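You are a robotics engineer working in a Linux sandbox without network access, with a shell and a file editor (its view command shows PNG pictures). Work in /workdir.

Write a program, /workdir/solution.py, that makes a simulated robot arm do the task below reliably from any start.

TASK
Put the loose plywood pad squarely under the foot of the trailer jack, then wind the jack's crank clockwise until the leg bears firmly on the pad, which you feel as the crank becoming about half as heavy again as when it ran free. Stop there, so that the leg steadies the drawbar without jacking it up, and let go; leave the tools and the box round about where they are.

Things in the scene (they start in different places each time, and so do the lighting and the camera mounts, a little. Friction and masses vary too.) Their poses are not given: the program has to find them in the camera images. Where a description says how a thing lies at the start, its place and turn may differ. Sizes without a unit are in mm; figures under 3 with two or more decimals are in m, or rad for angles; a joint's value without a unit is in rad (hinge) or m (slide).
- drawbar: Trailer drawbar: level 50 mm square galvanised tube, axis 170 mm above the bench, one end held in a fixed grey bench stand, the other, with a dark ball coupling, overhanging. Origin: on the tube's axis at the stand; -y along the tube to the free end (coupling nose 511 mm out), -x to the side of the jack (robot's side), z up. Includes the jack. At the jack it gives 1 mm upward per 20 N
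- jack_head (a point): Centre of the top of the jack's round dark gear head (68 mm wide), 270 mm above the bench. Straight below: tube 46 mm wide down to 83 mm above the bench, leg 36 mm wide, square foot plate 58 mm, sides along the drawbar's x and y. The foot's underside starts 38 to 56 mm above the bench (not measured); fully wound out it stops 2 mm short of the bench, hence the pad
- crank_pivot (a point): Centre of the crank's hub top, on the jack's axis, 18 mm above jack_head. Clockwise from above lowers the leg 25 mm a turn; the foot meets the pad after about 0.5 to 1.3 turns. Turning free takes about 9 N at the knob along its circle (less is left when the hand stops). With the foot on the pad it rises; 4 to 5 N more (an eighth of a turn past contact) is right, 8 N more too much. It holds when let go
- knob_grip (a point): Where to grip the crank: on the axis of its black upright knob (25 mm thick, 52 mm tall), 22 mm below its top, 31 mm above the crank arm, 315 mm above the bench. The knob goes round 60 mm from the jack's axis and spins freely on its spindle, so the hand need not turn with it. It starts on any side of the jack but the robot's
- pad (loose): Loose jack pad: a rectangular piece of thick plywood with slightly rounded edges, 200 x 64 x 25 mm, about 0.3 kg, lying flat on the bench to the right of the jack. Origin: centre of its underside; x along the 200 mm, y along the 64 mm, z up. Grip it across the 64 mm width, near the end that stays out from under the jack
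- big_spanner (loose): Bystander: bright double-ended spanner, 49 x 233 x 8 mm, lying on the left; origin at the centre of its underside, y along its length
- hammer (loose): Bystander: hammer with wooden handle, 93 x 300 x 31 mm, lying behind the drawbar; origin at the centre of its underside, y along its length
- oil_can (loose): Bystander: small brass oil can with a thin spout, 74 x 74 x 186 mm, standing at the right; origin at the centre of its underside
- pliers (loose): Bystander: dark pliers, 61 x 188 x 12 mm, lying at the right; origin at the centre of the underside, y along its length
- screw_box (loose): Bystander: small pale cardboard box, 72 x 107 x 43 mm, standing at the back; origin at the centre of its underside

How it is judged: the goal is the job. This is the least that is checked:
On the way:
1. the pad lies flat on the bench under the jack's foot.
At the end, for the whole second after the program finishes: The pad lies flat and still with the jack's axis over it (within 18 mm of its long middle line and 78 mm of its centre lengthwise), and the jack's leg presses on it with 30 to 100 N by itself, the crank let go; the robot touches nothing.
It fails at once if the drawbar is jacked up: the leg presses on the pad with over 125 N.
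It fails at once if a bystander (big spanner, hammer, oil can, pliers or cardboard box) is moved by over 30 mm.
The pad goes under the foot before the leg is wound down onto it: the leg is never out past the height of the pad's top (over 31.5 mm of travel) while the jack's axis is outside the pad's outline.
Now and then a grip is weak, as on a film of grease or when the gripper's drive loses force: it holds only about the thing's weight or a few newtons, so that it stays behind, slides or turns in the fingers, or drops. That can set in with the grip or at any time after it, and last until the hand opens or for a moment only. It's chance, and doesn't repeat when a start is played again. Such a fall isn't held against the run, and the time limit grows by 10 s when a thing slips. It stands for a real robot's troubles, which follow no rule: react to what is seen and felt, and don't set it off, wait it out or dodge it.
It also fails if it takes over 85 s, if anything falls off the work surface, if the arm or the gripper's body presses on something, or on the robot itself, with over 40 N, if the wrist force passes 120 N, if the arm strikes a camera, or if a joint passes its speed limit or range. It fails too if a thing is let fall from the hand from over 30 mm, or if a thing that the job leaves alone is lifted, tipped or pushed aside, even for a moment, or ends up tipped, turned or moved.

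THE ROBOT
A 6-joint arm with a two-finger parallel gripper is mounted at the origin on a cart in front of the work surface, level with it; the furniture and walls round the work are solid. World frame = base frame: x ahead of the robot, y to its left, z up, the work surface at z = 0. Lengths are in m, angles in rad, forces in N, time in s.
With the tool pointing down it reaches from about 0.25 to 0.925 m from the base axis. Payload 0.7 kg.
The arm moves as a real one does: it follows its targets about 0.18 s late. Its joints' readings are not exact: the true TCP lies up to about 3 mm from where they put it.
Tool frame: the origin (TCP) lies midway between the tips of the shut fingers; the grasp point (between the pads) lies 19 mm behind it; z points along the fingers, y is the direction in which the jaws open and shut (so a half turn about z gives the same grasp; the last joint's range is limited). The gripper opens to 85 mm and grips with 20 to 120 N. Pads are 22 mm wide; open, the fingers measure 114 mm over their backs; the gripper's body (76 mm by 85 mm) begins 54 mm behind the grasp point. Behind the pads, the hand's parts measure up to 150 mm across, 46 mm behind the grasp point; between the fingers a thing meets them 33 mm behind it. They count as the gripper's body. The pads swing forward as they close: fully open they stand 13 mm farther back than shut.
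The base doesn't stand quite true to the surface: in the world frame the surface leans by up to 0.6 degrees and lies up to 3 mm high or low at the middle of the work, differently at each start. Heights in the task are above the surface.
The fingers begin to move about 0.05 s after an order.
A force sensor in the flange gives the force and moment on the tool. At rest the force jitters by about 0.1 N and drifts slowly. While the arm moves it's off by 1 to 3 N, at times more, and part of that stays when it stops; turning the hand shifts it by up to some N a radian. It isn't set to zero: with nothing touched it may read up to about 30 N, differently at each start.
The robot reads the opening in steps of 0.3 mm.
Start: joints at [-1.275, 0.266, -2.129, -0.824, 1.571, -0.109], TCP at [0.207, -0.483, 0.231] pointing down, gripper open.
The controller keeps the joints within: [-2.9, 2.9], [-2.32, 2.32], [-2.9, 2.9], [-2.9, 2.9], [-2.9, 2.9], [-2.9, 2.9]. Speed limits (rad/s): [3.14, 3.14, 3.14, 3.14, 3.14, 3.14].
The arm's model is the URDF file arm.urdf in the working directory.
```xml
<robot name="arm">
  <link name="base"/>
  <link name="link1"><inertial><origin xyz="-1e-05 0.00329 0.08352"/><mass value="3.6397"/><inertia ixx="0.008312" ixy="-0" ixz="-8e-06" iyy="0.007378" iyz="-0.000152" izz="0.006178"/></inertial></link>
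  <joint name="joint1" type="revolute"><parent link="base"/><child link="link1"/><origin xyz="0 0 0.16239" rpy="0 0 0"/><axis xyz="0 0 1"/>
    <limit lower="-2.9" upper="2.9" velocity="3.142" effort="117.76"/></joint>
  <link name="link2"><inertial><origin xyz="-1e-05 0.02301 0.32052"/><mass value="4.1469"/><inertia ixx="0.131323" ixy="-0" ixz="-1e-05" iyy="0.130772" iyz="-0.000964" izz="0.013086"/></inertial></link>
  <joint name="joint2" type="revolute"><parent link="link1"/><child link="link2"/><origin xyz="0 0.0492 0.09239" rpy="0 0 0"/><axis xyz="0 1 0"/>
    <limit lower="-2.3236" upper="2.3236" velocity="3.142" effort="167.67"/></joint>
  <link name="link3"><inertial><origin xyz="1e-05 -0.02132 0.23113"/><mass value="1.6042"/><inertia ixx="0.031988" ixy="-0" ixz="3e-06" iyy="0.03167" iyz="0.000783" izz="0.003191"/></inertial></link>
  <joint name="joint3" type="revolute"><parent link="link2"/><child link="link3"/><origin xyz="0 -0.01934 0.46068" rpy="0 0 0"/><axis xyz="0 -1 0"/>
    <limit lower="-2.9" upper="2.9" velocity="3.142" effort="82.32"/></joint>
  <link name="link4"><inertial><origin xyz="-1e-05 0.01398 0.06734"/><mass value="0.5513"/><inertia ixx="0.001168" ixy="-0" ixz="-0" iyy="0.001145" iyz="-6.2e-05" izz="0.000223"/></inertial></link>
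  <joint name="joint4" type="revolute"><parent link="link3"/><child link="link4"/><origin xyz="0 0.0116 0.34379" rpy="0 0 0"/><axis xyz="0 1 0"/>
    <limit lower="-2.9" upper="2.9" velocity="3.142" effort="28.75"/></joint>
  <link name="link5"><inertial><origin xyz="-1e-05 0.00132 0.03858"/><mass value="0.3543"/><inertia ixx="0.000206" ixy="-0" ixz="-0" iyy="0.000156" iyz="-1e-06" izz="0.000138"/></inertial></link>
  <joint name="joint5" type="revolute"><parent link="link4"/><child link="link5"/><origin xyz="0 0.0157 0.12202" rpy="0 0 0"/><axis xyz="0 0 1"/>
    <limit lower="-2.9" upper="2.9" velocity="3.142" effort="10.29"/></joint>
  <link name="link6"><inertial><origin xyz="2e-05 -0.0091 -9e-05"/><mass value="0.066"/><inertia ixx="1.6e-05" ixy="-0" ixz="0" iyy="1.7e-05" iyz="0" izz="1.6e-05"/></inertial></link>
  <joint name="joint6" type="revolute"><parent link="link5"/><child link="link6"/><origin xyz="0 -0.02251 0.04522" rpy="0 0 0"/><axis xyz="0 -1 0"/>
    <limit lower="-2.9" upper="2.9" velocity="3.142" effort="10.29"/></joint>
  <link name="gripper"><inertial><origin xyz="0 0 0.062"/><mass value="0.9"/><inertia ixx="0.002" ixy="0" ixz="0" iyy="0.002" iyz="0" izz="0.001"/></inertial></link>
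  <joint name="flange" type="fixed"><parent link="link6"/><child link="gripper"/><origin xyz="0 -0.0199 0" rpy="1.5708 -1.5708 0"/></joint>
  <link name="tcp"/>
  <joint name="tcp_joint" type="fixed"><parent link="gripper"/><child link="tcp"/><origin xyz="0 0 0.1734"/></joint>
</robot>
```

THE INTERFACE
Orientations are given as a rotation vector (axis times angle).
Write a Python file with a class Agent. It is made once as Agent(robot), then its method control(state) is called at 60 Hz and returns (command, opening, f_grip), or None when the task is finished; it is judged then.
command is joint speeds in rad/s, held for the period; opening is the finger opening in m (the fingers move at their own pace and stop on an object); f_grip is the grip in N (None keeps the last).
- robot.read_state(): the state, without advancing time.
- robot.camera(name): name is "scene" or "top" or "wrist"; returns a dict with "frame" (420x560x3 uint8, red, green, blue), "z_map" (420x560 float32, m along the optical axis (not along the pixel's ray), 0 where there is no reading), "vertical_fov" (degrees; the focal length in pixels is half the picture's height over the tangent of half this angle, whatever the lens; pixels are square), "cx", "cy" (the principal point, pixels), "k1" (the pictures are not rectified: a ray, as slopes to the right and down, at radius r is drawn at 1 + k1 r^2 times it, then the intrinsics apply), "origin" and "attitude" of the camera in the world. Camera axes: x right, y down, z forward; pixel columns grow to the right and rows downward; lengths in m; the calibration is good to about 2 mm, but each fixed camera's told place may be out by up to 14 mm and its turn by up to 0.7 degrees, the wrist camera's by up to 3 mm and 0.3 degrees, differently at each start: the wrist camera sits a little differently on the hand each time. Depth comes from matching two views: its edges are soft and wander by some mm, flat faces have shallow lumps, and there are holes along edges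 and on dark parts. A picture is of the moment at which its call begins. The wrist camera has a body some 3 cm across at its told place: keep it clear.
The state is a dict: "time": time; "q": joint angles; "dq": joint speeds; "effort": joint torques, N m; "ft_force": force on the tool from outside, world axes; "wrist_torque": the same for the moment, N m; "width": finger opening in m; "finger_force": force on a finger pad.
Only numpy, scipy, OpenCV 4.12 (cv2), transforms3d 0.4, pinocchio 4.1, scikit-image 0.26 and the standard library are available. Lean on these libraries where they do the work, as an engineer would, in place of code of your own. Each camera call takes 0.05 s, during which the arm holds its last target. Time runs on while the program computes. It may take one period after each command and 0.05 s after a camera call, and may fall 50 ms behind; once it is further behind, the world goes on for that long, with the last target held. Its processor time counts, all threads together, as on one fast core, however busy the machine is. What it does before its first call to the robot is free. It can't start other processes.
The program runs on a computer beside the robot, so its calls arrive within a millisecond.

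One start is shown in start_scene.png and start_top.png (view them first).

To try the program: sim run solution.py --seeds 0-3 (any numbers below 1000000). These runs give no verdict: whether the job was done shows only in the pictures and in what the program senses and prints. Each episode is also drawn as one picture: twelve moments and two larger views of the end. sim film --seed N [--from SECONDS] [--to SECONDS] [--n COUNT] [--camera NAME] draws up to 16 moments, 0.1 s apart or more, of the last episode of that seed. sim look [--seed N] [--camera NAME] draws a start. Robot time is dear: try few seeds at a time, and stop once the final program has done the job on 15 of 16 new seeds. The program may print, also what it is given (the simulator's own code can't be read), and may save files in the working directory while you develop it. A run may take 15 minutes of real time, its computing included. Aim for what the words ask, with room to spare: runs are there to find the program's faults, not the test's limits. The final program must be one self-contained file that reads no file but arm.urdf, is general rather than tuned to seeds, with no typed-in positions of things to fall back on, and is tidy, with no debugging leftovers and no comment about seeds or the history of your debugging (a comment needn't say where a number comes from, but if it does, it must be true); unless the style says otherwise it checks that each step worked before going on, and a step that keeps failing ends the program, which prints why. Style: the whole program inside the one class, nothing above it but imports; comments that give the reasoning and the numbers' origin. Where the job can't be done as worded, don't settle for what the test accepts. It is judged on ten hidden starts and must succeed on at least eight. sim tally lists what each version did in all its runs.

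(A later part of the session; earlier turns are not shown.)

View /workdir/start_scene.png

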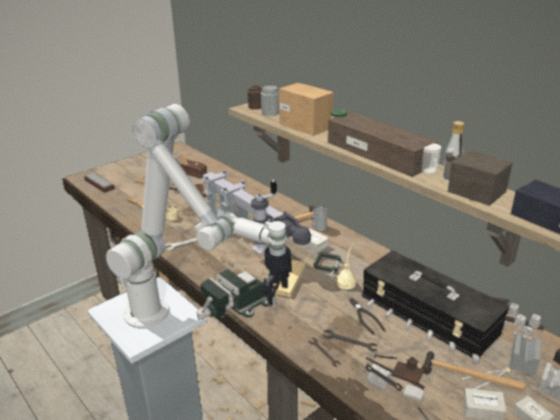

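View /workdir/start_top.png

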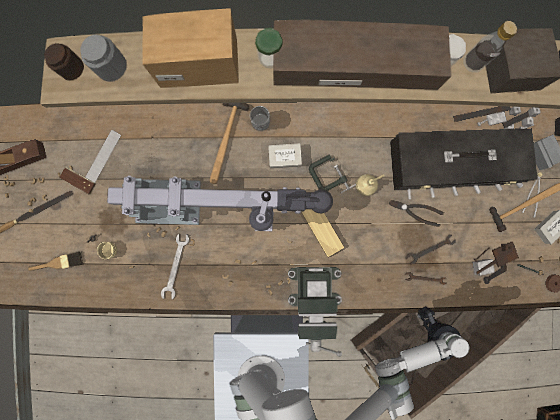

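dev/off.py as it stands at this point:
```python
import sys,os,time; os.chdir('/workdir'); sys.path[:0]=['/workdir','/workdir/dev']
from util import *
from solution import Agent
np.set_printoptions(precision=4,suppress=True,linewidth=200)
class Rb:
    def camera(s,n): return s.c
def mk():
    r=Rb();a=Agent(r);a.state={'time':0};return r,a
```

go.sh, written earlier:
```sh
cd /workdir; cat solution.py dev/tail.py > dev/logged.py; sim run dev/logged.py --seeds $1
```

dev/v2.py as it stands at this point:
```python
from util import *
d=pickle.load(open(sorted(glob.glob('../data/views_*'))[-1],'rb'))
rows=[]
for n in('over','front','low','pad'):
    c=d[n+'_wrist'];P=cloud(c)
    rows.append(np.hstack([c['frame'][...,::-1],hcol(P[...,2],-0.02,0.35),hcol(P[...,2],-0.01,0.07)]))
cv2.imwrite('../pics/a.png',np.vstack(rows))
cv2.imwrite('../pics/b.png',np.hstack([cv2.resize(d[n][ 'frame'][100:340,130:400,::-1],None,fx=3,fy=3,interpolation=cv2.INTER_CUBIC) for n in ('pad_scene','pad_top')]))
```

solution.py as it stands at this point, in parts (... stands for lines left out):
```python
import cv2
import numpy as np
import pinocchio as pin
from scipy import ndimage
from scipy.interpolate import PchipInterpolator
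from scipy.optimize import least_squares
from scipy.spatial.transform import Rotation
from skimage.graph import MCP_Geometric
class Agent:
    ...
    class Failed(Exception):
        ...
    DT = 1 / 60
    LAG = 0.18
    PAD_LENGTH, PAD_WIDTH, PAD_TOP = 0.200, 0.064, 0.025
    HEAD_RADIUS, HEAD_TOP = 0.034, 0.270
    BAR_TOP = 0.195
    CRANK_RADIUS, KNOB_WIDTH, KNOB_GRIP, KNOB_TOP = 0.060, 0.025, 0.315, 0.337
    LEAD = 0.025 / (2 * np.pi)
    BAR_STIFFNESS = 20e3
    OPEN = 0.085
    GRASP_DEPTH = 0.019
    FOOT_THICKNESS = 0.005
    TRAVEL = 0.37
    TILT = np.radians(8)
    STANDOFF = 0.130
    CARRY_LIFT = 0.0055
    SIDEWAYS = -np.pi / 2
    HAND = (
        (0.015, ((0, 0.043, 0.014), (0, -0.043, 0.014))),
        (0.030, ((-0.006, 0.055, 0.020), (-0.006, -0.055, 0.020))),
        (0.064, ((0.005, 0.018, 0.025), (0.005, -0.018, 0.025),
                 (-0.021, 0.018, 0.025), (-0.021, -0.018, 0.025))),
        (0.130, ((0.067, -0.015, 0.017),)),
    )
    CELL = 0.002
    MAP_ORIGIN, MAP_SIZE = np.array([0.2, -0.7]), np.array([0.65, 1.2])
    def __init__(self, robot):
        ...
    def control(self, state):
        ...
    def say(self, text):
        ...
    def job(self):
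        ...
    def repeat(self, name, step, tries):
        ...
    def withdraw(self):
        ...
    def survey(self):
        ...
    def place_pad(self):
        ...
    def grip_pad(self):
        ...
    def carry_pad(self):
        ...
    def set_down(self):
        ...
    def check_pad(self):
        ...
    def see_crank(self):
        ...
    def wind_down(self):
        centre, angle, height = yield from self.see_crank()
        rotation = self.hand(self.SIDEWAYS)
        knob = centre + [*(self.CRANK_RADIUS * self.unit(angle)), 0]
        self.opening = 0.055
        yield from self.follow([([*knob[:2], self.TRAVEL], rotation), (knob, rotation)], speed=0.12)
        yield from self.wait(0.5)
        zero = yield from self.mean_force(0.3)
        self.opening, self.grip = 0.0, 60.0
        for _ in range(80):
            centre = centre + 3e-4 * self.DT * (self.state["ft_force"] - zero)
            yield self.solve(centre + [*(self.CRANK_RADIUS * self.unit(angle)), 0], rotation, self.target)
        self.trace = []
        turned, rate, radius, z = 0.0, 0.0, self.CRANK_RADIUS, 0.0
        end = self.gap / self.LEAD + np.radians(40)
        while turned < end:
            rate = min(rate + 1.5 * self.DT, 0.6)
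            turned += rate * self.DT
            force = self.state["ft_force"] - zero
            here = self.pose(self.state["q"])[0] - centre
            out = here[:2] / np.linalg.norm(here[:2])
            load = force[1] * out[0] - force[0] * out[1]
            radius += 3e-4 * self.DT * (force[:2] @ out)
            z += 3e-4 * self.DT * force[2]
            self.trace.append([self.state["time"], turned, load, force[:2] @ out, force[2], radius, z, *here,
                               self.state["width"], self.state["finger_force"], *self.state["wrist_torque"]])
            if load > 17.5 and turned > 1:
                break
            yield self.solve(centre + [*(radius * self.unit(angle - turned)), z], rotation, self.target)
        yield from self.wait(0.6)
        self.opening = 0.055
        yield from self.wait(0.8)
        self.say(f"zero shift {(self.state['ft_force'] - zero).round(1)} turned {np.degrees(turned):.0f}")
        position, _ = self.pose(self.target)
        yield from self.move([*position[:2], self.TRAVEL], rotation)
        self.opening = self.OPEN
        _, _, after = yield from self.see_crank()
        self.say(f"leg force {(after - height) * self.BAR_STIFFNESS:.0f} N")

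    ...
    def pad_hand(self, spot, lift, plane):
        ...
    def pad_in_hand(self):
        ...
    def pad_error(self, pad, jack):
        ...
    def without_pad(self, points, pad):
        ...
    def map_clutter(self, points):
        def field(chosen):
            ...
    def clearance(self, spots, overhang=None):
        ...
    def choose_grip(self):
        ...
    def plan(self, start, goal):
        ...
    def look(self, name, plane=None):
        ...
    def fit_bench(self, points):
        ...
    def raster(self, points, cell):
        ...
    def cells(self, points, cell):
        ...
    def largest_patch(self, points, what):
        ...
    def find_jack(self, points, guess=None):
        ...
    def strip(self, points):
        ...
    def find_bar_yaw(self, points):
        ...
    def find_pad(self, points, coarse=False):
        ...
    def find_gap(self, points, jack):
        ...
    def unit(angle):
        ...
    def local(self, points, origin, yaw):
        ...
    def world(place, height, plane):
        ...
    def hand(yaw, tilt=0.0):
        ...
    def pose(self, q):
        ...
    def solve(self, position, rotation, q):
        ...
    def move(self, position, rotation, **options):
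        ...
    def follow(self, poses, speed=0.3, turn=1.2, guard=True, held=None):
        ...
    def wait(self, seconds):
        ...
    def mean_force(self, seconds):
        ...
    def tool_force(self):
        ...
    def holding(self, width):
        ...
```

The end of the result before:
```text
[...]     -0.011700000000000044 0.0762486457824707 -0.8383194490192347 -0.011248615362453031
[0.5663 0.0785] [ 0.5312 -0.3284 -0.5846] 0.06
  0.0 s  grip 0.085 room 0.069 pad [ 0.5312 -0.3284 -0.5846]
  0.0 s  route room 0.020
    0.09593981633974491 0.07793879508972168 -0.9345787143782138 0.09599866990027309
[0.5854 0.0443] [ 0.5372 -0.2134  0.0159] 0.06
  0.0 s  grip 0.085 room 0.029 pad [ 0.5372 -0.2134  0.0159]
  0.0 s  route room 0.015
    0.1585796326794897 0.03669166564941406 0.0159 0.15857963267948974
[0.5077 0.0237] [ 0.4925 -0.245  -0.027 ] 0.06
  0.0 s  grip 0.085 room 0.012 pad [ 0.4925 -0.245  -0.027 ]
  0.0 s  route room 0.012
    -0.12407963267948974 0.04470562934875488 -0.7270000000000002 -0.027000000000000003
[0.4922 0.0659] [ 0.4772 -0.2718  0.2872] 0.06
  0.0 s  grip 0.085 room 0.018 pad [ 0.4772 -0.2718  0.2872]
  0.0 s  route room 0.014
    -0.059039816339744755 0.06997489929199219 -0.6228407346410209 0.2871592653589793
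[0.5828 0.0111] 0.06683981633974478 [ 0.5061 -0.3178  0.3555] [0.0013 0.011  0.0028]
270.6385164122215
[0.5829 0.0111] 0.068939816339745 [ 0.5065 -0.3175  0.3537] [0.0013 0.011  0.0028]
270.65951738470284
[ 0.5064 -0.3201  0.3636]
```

```bash
cd /workdir; bash dev/go.sh 0
```

```text
seed 0: ran (41.4 s)
  peaks (forces smoothed over 0.04 s; joint_speed as a share of its limit): {'wrist_N': 19.53, 'joint_speed': 0.48}
  printed:
      3.2 s  jack at [0.583 0.011], drawbar turned 3.8 deg, pad near [ 0.503 -0.317  0.343]
      5.0 s  grip 0.085 room 0.041 pad [ 0.5048 -0.3204  0.3397]
      6.8 s  grip 0.085 room 0.045 pad [ 0.5064 -0.321   0.3594]
      9.2 s  route room 0.014
     14.2 s  in hand [ 0.003  -0.0001 -0.0109]
     17.0 s  touch at 0.0077
     21.6 s  pad in place: jack's axis 42 mm along and -3.6 mm across the pad, pad turned 0.1 deg, foot 22.0 mm above it
     22.8 s  knob r 0.0574 ang -16.8 head 0.27065
     38.3 s  zero shift [ 0.4  0.  -0.3] turned 346
     40.0 s  knob r 0.0560 ang 4.0 head 0.27433
     40.0 s  leg force 74 N
    /workdir/data/run_1799224210_102.pkl
seed 0 drawn, picture: /workdir/pics/film_14_0.png
1 run
```

View /workdir/pics/film_14_0.png

```bash
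cd /workdir; python3 -c "import matplotlib; print(matplotlib.__version__)"; cat > dev/plot.py <<'E'
import numpy as np, cv2
def panel(x,ys,title,W=900,H=260,yl=None):
    im=np.full((H,W,3),255,np.uint8);ys=[np.asarray(y) for y in ys]
    lo,hi=yl if yl else (min(np.nanmin(y) for y in ys),max(np.nanmax(y) for y in ys));hi+=1e-9
    X=lambda v:(50+(v-x.min())/(np.ptp(x))*(W-60));Y=lambda v:(H-20-(v-lo)/(hi-lo)*(H-40))
    def ticks(a,b):
        s=10**np.floor(np.log10((b-a)/5));s*=[k for k in(1,2,5,10) if (b-a)/(s*k)<=12][0];return np.arange(np.ceil(a/s)*s,b,s)
    for t in ticks(lo,hi): cv2.line(im,(50,int(Y(t))),(W,int(Y(t))),(220,)*3);cv2.putText(im,'%.4g'%round(t,6),(2,int(Y(t))+4),0,.4,(0,0,0))
    for t in ticks(x.min(),x.max()): cv2.line(im,(int(X(t)),15),(int(X(t)),H-20),(220,)*3);cv2.putText(im,'%.4g'%round(t,6),(int(X(t))-10,H-5),0,.4,(0,0,0))
    for y,c in zip(ys,[(0,0,220),(0,150,0),(220,0,0),(0,0,0),(200,0,200)]):
        cv2.polylines(im,[np.c_[X(x),np.clip(Y(y),-5,H+5)].astype(np.int32)],False,c)
    cv2.putText(im,title,(60,13),0,.5,(0,0,0));return im
E
cat > dev/p1.py <<'E'
from off import *
from plot import panel
d=pickle.load(open(sorted(glob.glob('data/run_*'))[-1],'rb'));T=np.array(d['trace']);L=d['log'];x=np.degrees(T[:,1])
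A=[panel(x,[T[:,2],T[:,3],T[:,4]],'load radial z'),panel(x,[(T[:,5]-.06)*1e3,T[:,6]*1e3,T[:,9]*1e3],'dr dz z_act'),panel(x,[T[:,12],T[:,13],T[:,14]],'torque'),panel(x,[T[:,10]*1e3,T[:,11]],'width ff')]
t=L[:,0];B=[panel(t,L[:,13:16].T,'F'),panel(t,L[:,16:19].T,'M'),panel(t,[L[:,19]*1e3,L[:,20],L[:,21]*1e3],'width ff'),panel(t,L[:,1:7].T[:5],'q')]
cv2.imwrite('pics/a.png',np.hstack([np.vstack(A),np.vstack(B)]))
ims=[s[2]['frame'][...,::-1] for s in d['shots']];ims+=[ims[0]*0]*(-len(ims)%4)
cv2.imwrite('pics/b.png',np.vstack([np.hstack(ims[i:i+4]) for i in range(0,len(ims),4)]))
E
python3 dev/p1.py
```

View /workdir/pics/a.png

View /workdir/pics/b.png

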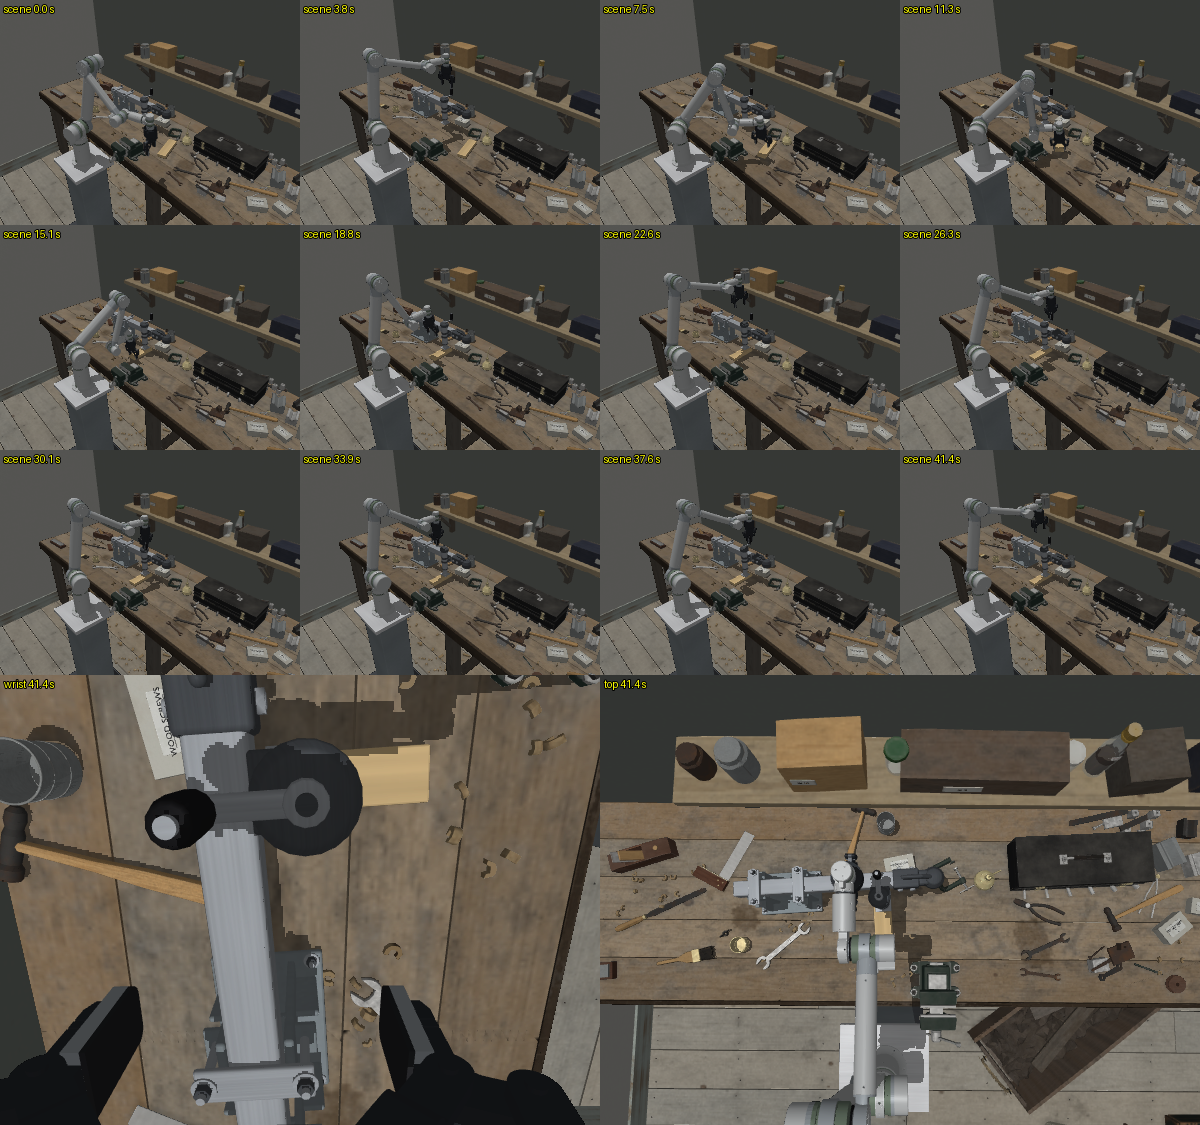

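```text
Traceback (most recent call last):
  File "<string>", line 1, in <module>
    import matplotlib; print(matplotlib.__version__)
    ^^^^^^^^^^^^^^^^^
ModuleNotFoundError: No module named 'matplotlib'
```

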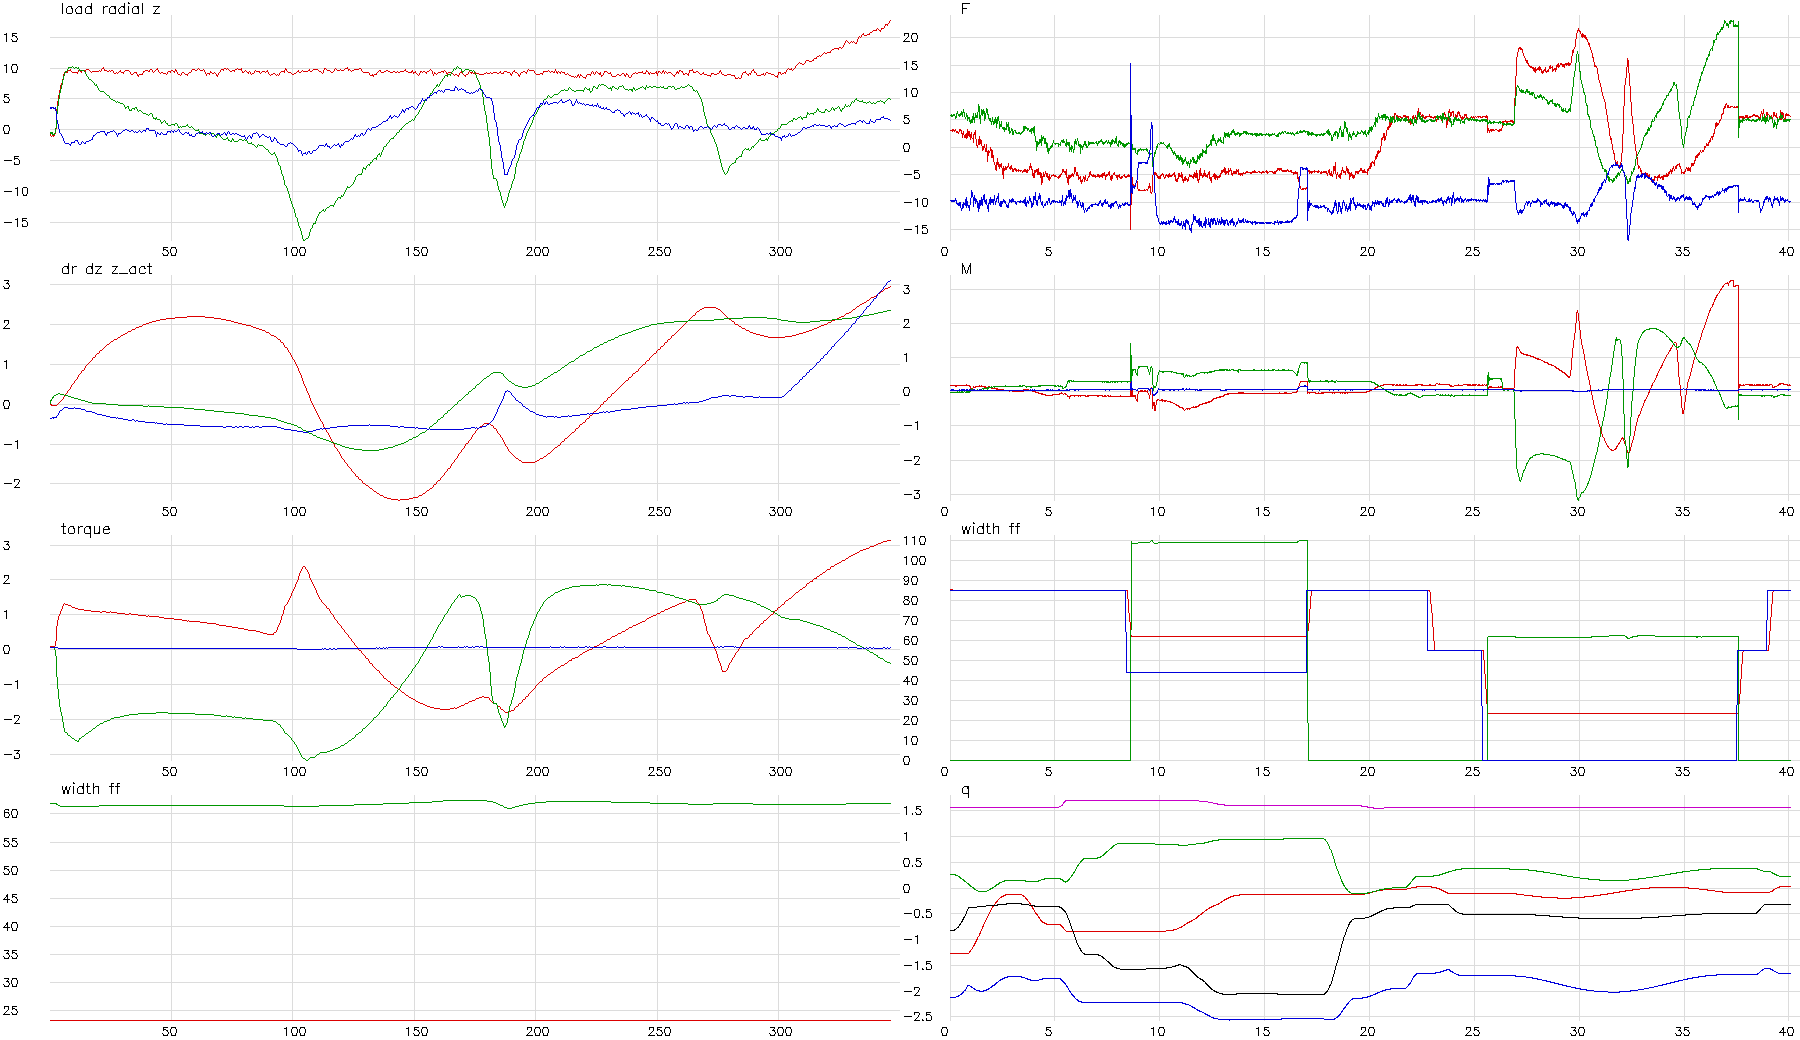

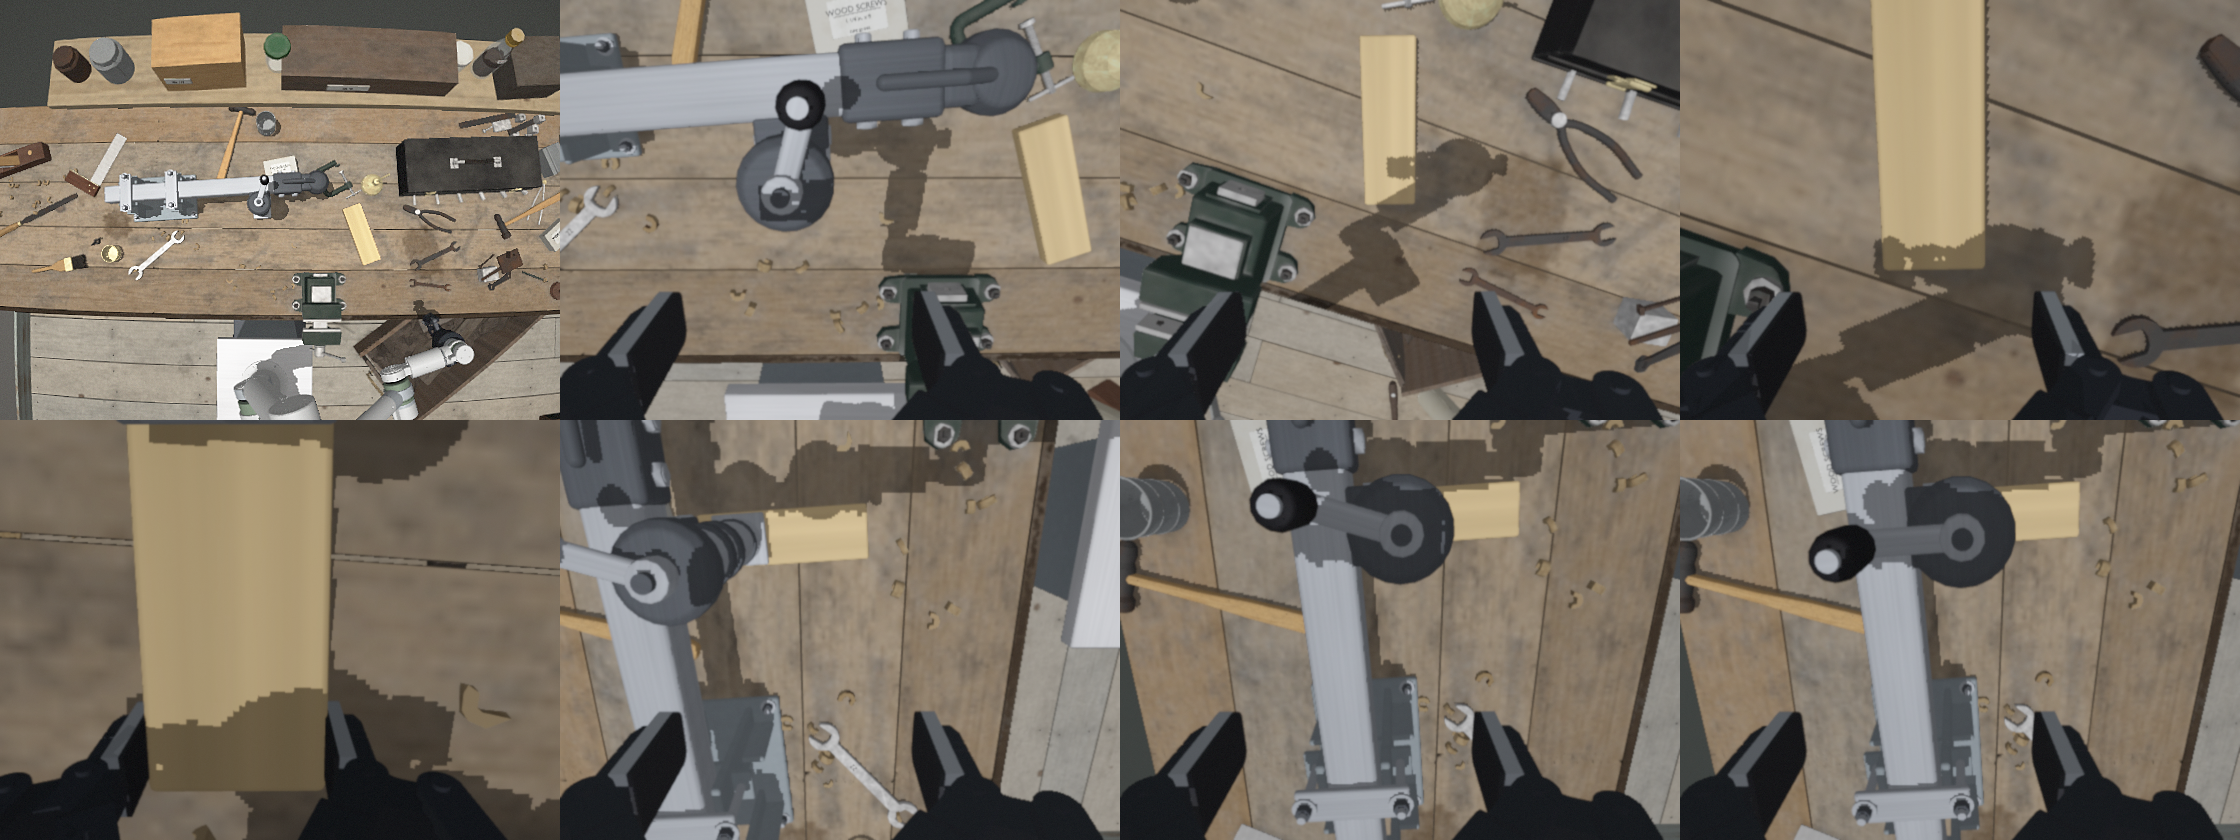

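```bash
cd /workdir; cat > dev/p2.py <<'E'
from off import *
from plot import panel
d=pickle.load(open(sorted(glob.glob('data/run_*'))[-1],'rb'));r,a=mk();out=[]
for s in d['shots'][-2:]:
    r.c=s[2];P,pl=a.look('wrist');j=a.find_jack(P,d['jack']);L=a.local(P,d['jack'],d['bar_yaw']);row=[]
    for y in np.arange(-.02,.34,.03):
        m=(abs(L[:,1]-y)<.012)&(abs(L[:,0]-.058)<.018)&(abs(P[:,2]-.2)<.012);row.append(np.median(P[m,2])*1e3 if m.sum()>20 else np.nan)
    out.append(row);print(j,pl)
    m=(abs(P[:,2]-.025)<.004)&(abs(L[:,0]+.11)<.025)&(abs(L[:,1])<.05);print('pad',np.percentile(L[m,1],[1,99]),P[m,2].mean())
print(np.arange(-.02,.34,.03));print(np.array(out));print(np.diff(out,axis=0))
L=d['log'];m=(L[:,0]>34.5)&(L[:,0]<38.3);L=L[m];t=L[:,0];z=L[-1,13:19]
p=np.array([fk(q)[0] for q in L[:,7:13]]);pt=np.array([fk(q)[0] for q in L[:,1:7]]);h=p[:,:2]-d['jack'];ang=np.degrees(np.arctan2(h[:,1],h[:,0]));u=h/np.linalg.norm(h,axis=1)[:,None];F=L[:,13:16]-z[:3]
cv2.imwrite('pics/a.png',np.vstack([panel(t,[F[:,1]*u[:,0]-F[:,0]*u[:,1],(F[:,:2]*u).sum(1),F[:,2]],'load rad z'),panel(t,[ang],'ang'),panel(t,[p[:,2]*1e3,pt[:,2]*1e3],'z')]))
E
python3 dev/p2.py
```

View /workdir/pics/a.png

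```text
[0.5831 0.0094] [ 0.0081  0.0084 -0.0014]
pad [-0.0294  0.0314] 0.025585215567509468
[0.5833 0.0104] [ 0.0081  0.0083 -0.0013]
pad [-0.0288  0.0306] 0.025481670946162816
[-0.02  0.01  0.04  0.07  0.1   0.13  0.16  0.19  0.22  0.25  0.28  0.31  0.34]
[[195.6838 195.6379 195.6286 195.6555 195.5072 195.3073 195.3107 195.3833 195.3782 205.1278 204.7318 195.42        nan]
 [199.4577 199.3872 198.8216 198.5101 197.9546 197.4006 196.9971 196.6577 196.4597 205.162  205.0296 195.2272      nan]]
[[ 3.774   3.7493  3.193   2.8546  2.4474  2.0933  1.6864  1.2744  1.0815  0.0342  0.2979 -0.1928     nan]]
```

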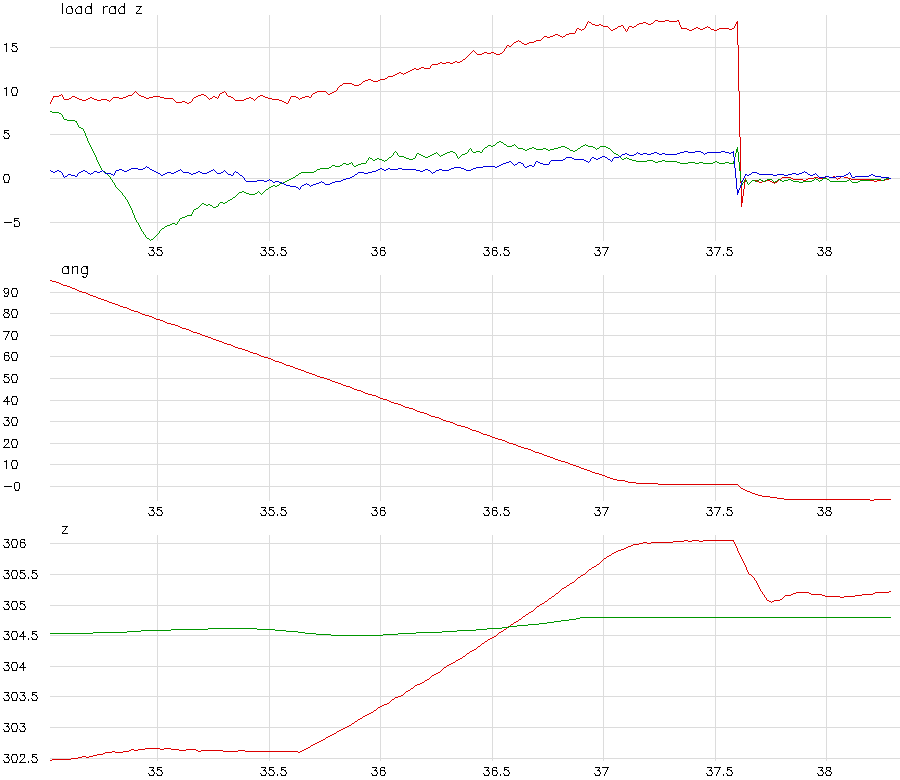

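```bash
cd /workdir; python3 - <<'E'
s=open('solution.py').read()
a=s.index("        while turned < end:");b=s.index("        yield from self.wait(0.6)\n        self.opening = 0.055")
s=s[:a]+'''        phase,t0,mark=0,0,0
        while True:
            want={0:0.6 if not 1.2<turned<1.8 else 0.25,1:0,2:0.25,3:-0.3}[phase]
            rate += np.clip(want-rate,-4*self.DT,4*self.DT)
            turned += rate * self.DT
            force = self.state["ft_force"] - zero
            here = self.pose(self.state["q"])[0] - centre
            out = here[:2] / np.linalg.norm(here[:2])
            load = force[1] * out[0] - force[0] * out[1]
            radius += 5e-4 * self.DT * (force[:2] @ out)
            z += 5e-4 * self.DT * force[2]
            self.trace.append([self.state["time"], turned, load, force[:2] @ out, force[2], radius, z, *here,
                               self.state["width"], self.state["finger_force"], *self.state["wrist_torque"]])
            T=self.trace
            if phase==0 and turned>2 and (np.mean([t[2] for t in T[-8:]])>np.median([t[2] for t in T[30:]])+4 or turned>end): phase,t0=1,self.state["time"]
            if phase==1 and self.state["time"]>t0+3: phase,mark=2,turned
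            if phase==2 and turned>mark+0.17: phase=3
            if phase==3 and turned<mark-1.0: break
            yield self.solve(centre + [*(radius * self.unit(angle - turned)), z], rotation, self.target)
'''+s[b:]
open('dev/exp.py','w').write(s+open('dev/tail.py').read())
E
sim run dev/exp.py --seeds 5; cat > dev/p3.py <<'E'
from off import *
from plot import panel
d=pickle.load(open(sorted(glob.glob('data/run_*'))[-1],'rb'));T=np.array(d['trace']);t=T[:,0];ang=-np.degrees(np.unwrap(np.arctan2(T[:,8],T[:,7])));ang-=ang[0]
m=np.arange(len(t))>np.argmax(ang>ang.max()-70)
cv2.imwrite('pics/a.png',np.hstack([np.vstack([panel(t,[T[:,2],T[:,3],T[:,4]],'load radial z',H=400),panel(t,[ang],'angle',H=400),panel(t,[T[:,9]*1e3],'z',H=400)]),np.vstack([panel(ang[m],[T[m,2]],'load vs angle',H=800),panel(ang[m],[T[m,9]*1e3],'z vs angle',H=400)])]))
E
python3 dev/p3.py
```

View /workdir/pics/a.png

```text
seed 5: ran (52.92 s, 0.13 s of it while the program computed)
  peaks (forces smoothed over 0.04 s; joint_speed as a share of its limit): {'wrist_N': 25.4, 'joint_speed': 0.48}
  printed:
      3.3 s  jack at [0.557 0.073], drawbar turned -5.4 deg, pad near [ 0.505 -0.302 -0.589]
      5.2 s  grip 0.085 room 0.033 pad [ 0.5069 -0.3075 -0.6079]
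      7.2 s  grip 0.085 room 0.033 pad [ 0.5077 -0.3086 -0.607 ]
      9.5 s  route room 0.008
     14.7 s  in hand [-0.001   0.0016 -0.0048]
     17.1 s  touch at 0.0061
     21.6 s  pad in place: jack's axis 51 mm along and -2.1 mm across the pad, pad turned -0.6 deg, foot 31.0 mm above it
     22.8 s  knob r 0.0559 ang 100.4 head 0.26991
     50.1 s  zero shift [-0.1 -0.5  0.5] turned 398
     51.6 s  knob r 0.0563 ang 56.2 head 0.26991
     51.6 s  leg force -0 N
    /workdir/data/run_1799224410_839.pkl
seed 5 drawn, picture: /workdir/pics/film_15_5.png
1 run
```

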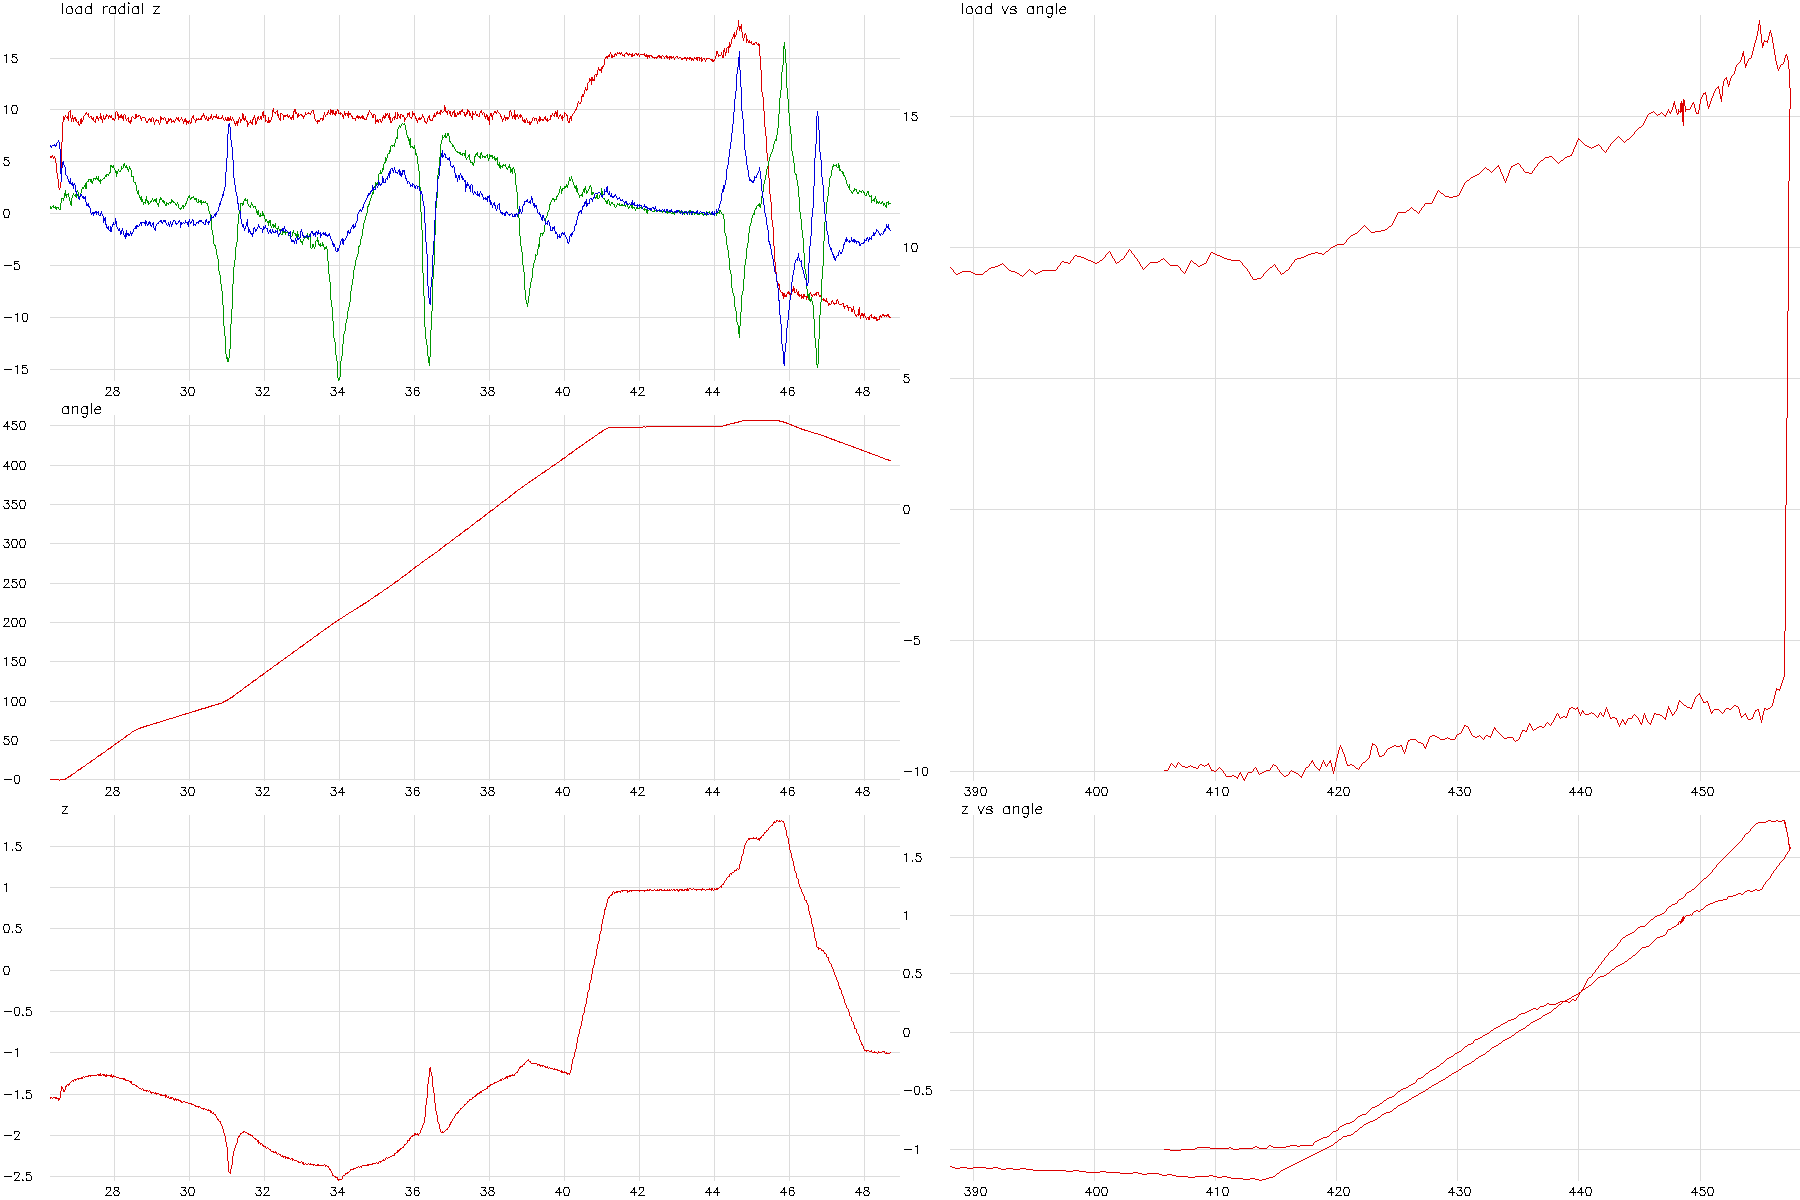

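```bash
cd /workdir; cat > dev/p4.py <<'E'
from off import *
n=int(sys.argv[1]);ims=[]
for f in sorted(glob.glob('data/run_*'))[-n:]:
    d=pickle.load(open(f,'rb'));r,a=mk();F=d['fields']
    im=np.full(F[0].shape+(3,),255,np.uint8)
    for k,c in zip((1,2,3,0),((200,200,200),(140,140,140),(60,60,60),(0,0,255))): im[F[k]==0]=c
    im=cv2.resize(im,None,fx=3,fy=3,interpolation=0);px=lambda p:(int((p[1]-a.MAP_ORIGIN[1])*1500),int((p[0]-a.MAP_ORIGIN[0])*1500))
    a.fields=F;R=d['route'];room=a.clearance(R,.085)
    for i in [0,room.argmin(),len(R)//2,len(R)-1]:
        s=R[i];u=a.unit(s[2]);v=a.unit(s[2]+np.pi/2);col=(255,0,255) if i==room.argmin() else (255,0,0)
        for _,cs in a.HAND:
            for x,y,rr in cs: cv2.circle(im,px(s[:2]+x*u+y*v),int(rr*1500),col)
        cv2.polylines(im,[np.array([px(s[:2]+x*u+y*v) for x,y in((-.015,.032),(.185,.032),(.185,-.032),(-.015,-.032))])],True,(0,150,0))
    cv2.polylines(im,[np.array([px(s) for s in R])],False,(0,0,0));ims.append(im[::-1,::-1][120:900,350:1400])
ims+=[ims[0]*0]*(len(ims)%2)
cv2.imwrite('pics/a.png',np.vstack([np.hstack(ims[i:i+2]) for i in range(0,len(ims),2)]))
E
python3 dev/p4.py 2; cat > dev/p5.py <<'E'
from off import *
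for f in sorted(glob.glob('data/run_*')):
    d=pickle.load(open(f,'rb'));r,a=mk();a.bar_yaw=d['bar_yaw']
    r.c=d['shots'][5][2];P,pl=a.look('wrist');j=a.find_jack(P,d['jack']);pad=a.find_pad(P);L=a.local(P,j,a.bar_yaw)
    m=(abs(L).max(1)<.04)&(P[:,2]>.035)&(P[:,2]<.07)&(np.linalg.norm(L,axis=1)>.023);h=np.median(P[m,2]);m&=abs(P[:,2]-h)<.002
    print(m.sum(),h,np.percentile(L[m],[1,99],axis=0).ravel(),a.pad_error(pad,j))
    for s in d['shots'][6:]:
        r.c=s[2];P,pl=a.look('wrist');j=a.find_jack(P,d['jack']);rad=np.linalg.norm(P[:,:2]-j,axis=1);K=P[(abs(rad-.06)<.02)&(P[:,2]>.32)];top=np.percentile(K[:,2],98)
        for t in(.002,.004,.007,.012):
            k=K[K[:,2]>top-t];o=k[:,:2].mean(0)-j;print('  ',t,len(k),round(top,4),round(np.hypot(*o),4),round(np.degrees(np.arctan2(o[1],o[0])),1),end='')
        m=(abs(P[:,2]-.2825)<.003)&(rad>.02)&(rad<.042);o=P[m,:2].mean(0)-j;m=(P[:,2]>.292)&(rad<.015);print(' arm',round(np.degrees(np.arctan2(o[1],o[0])),1),'nut',P[m,:2].mean(0)-j)
r,a=mk();q0=np.array([0,.9,-2.5,-1.7,1.57,0])
for z in(0.005,.07):
  for x in np.arange(.38,.31,-.005):
    try: q=a.solve(*a.pad_hand(np.array([x,0,0]),z,np.zeros(3)),q0)
    except a.Failed: print(z,x,q);break
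E
python3 dev/p5.py
```

View /workdir/pics/a.png

```text
443 0.05253890931626751 [-0.0256 -0.0263  0.0216  0.0289] (np.float64(0.042135438161384924), np.float64(-0.00357429783760875), np.float64(0.0020999999999999353))
   0.002 416 0.3416 0.0598 -15.8   0.004 490 0.3416 0.0597 -15.9   0.007 1266 0.3416 0.0585 -16.4   0.012 1472 0.3416 0.0577 -16.7 arm -15.9 nut [-0.0001  0.0002]
   0.002 386 0.3452 0.0596 5.3   0.004 423 0.3452 0.0595 5.1   0.007 1177 0.3452 0.0575 4.7   0.012 1473 0.3452 0.0565 4.4 arm 0.8 nut [-0.0005  0.    ]
442 0.06135643417732891 [-0.0252 -0.0269  0.0268  0.028 ] (np.float64(0.05137263742029513), np.float64(-0.002057788449307645), np.float64(-0.009900000000000159))
   0.002 266 0.3407 0.0599 100.1   0.004 318 0.3407 0.0595 100.0   0.007 886 0.3407 0.0576 100.2   0.012 1123 0.3407 0.0564 100.3 arm 100.7 nut [0.0001 0.0001]
   0.002 287 0.3407 0.0596 57.2   0.004 318 0.3407 0.0595 57.2   0.007 880 0.3407 0.0577 56.9   0.012 1035 0.3407 0.0568 56.4 arm 56.9 nut [-0.0001  0.0002]
0.005 0.33999999999999997 [-0.181   1.3335 -2.8747 -2.7748  1.5958 -0.1792]
0.07 0.35 [-0.1754  0.916  -2.8771 -2.3598  1.5951 -0.1737]
```

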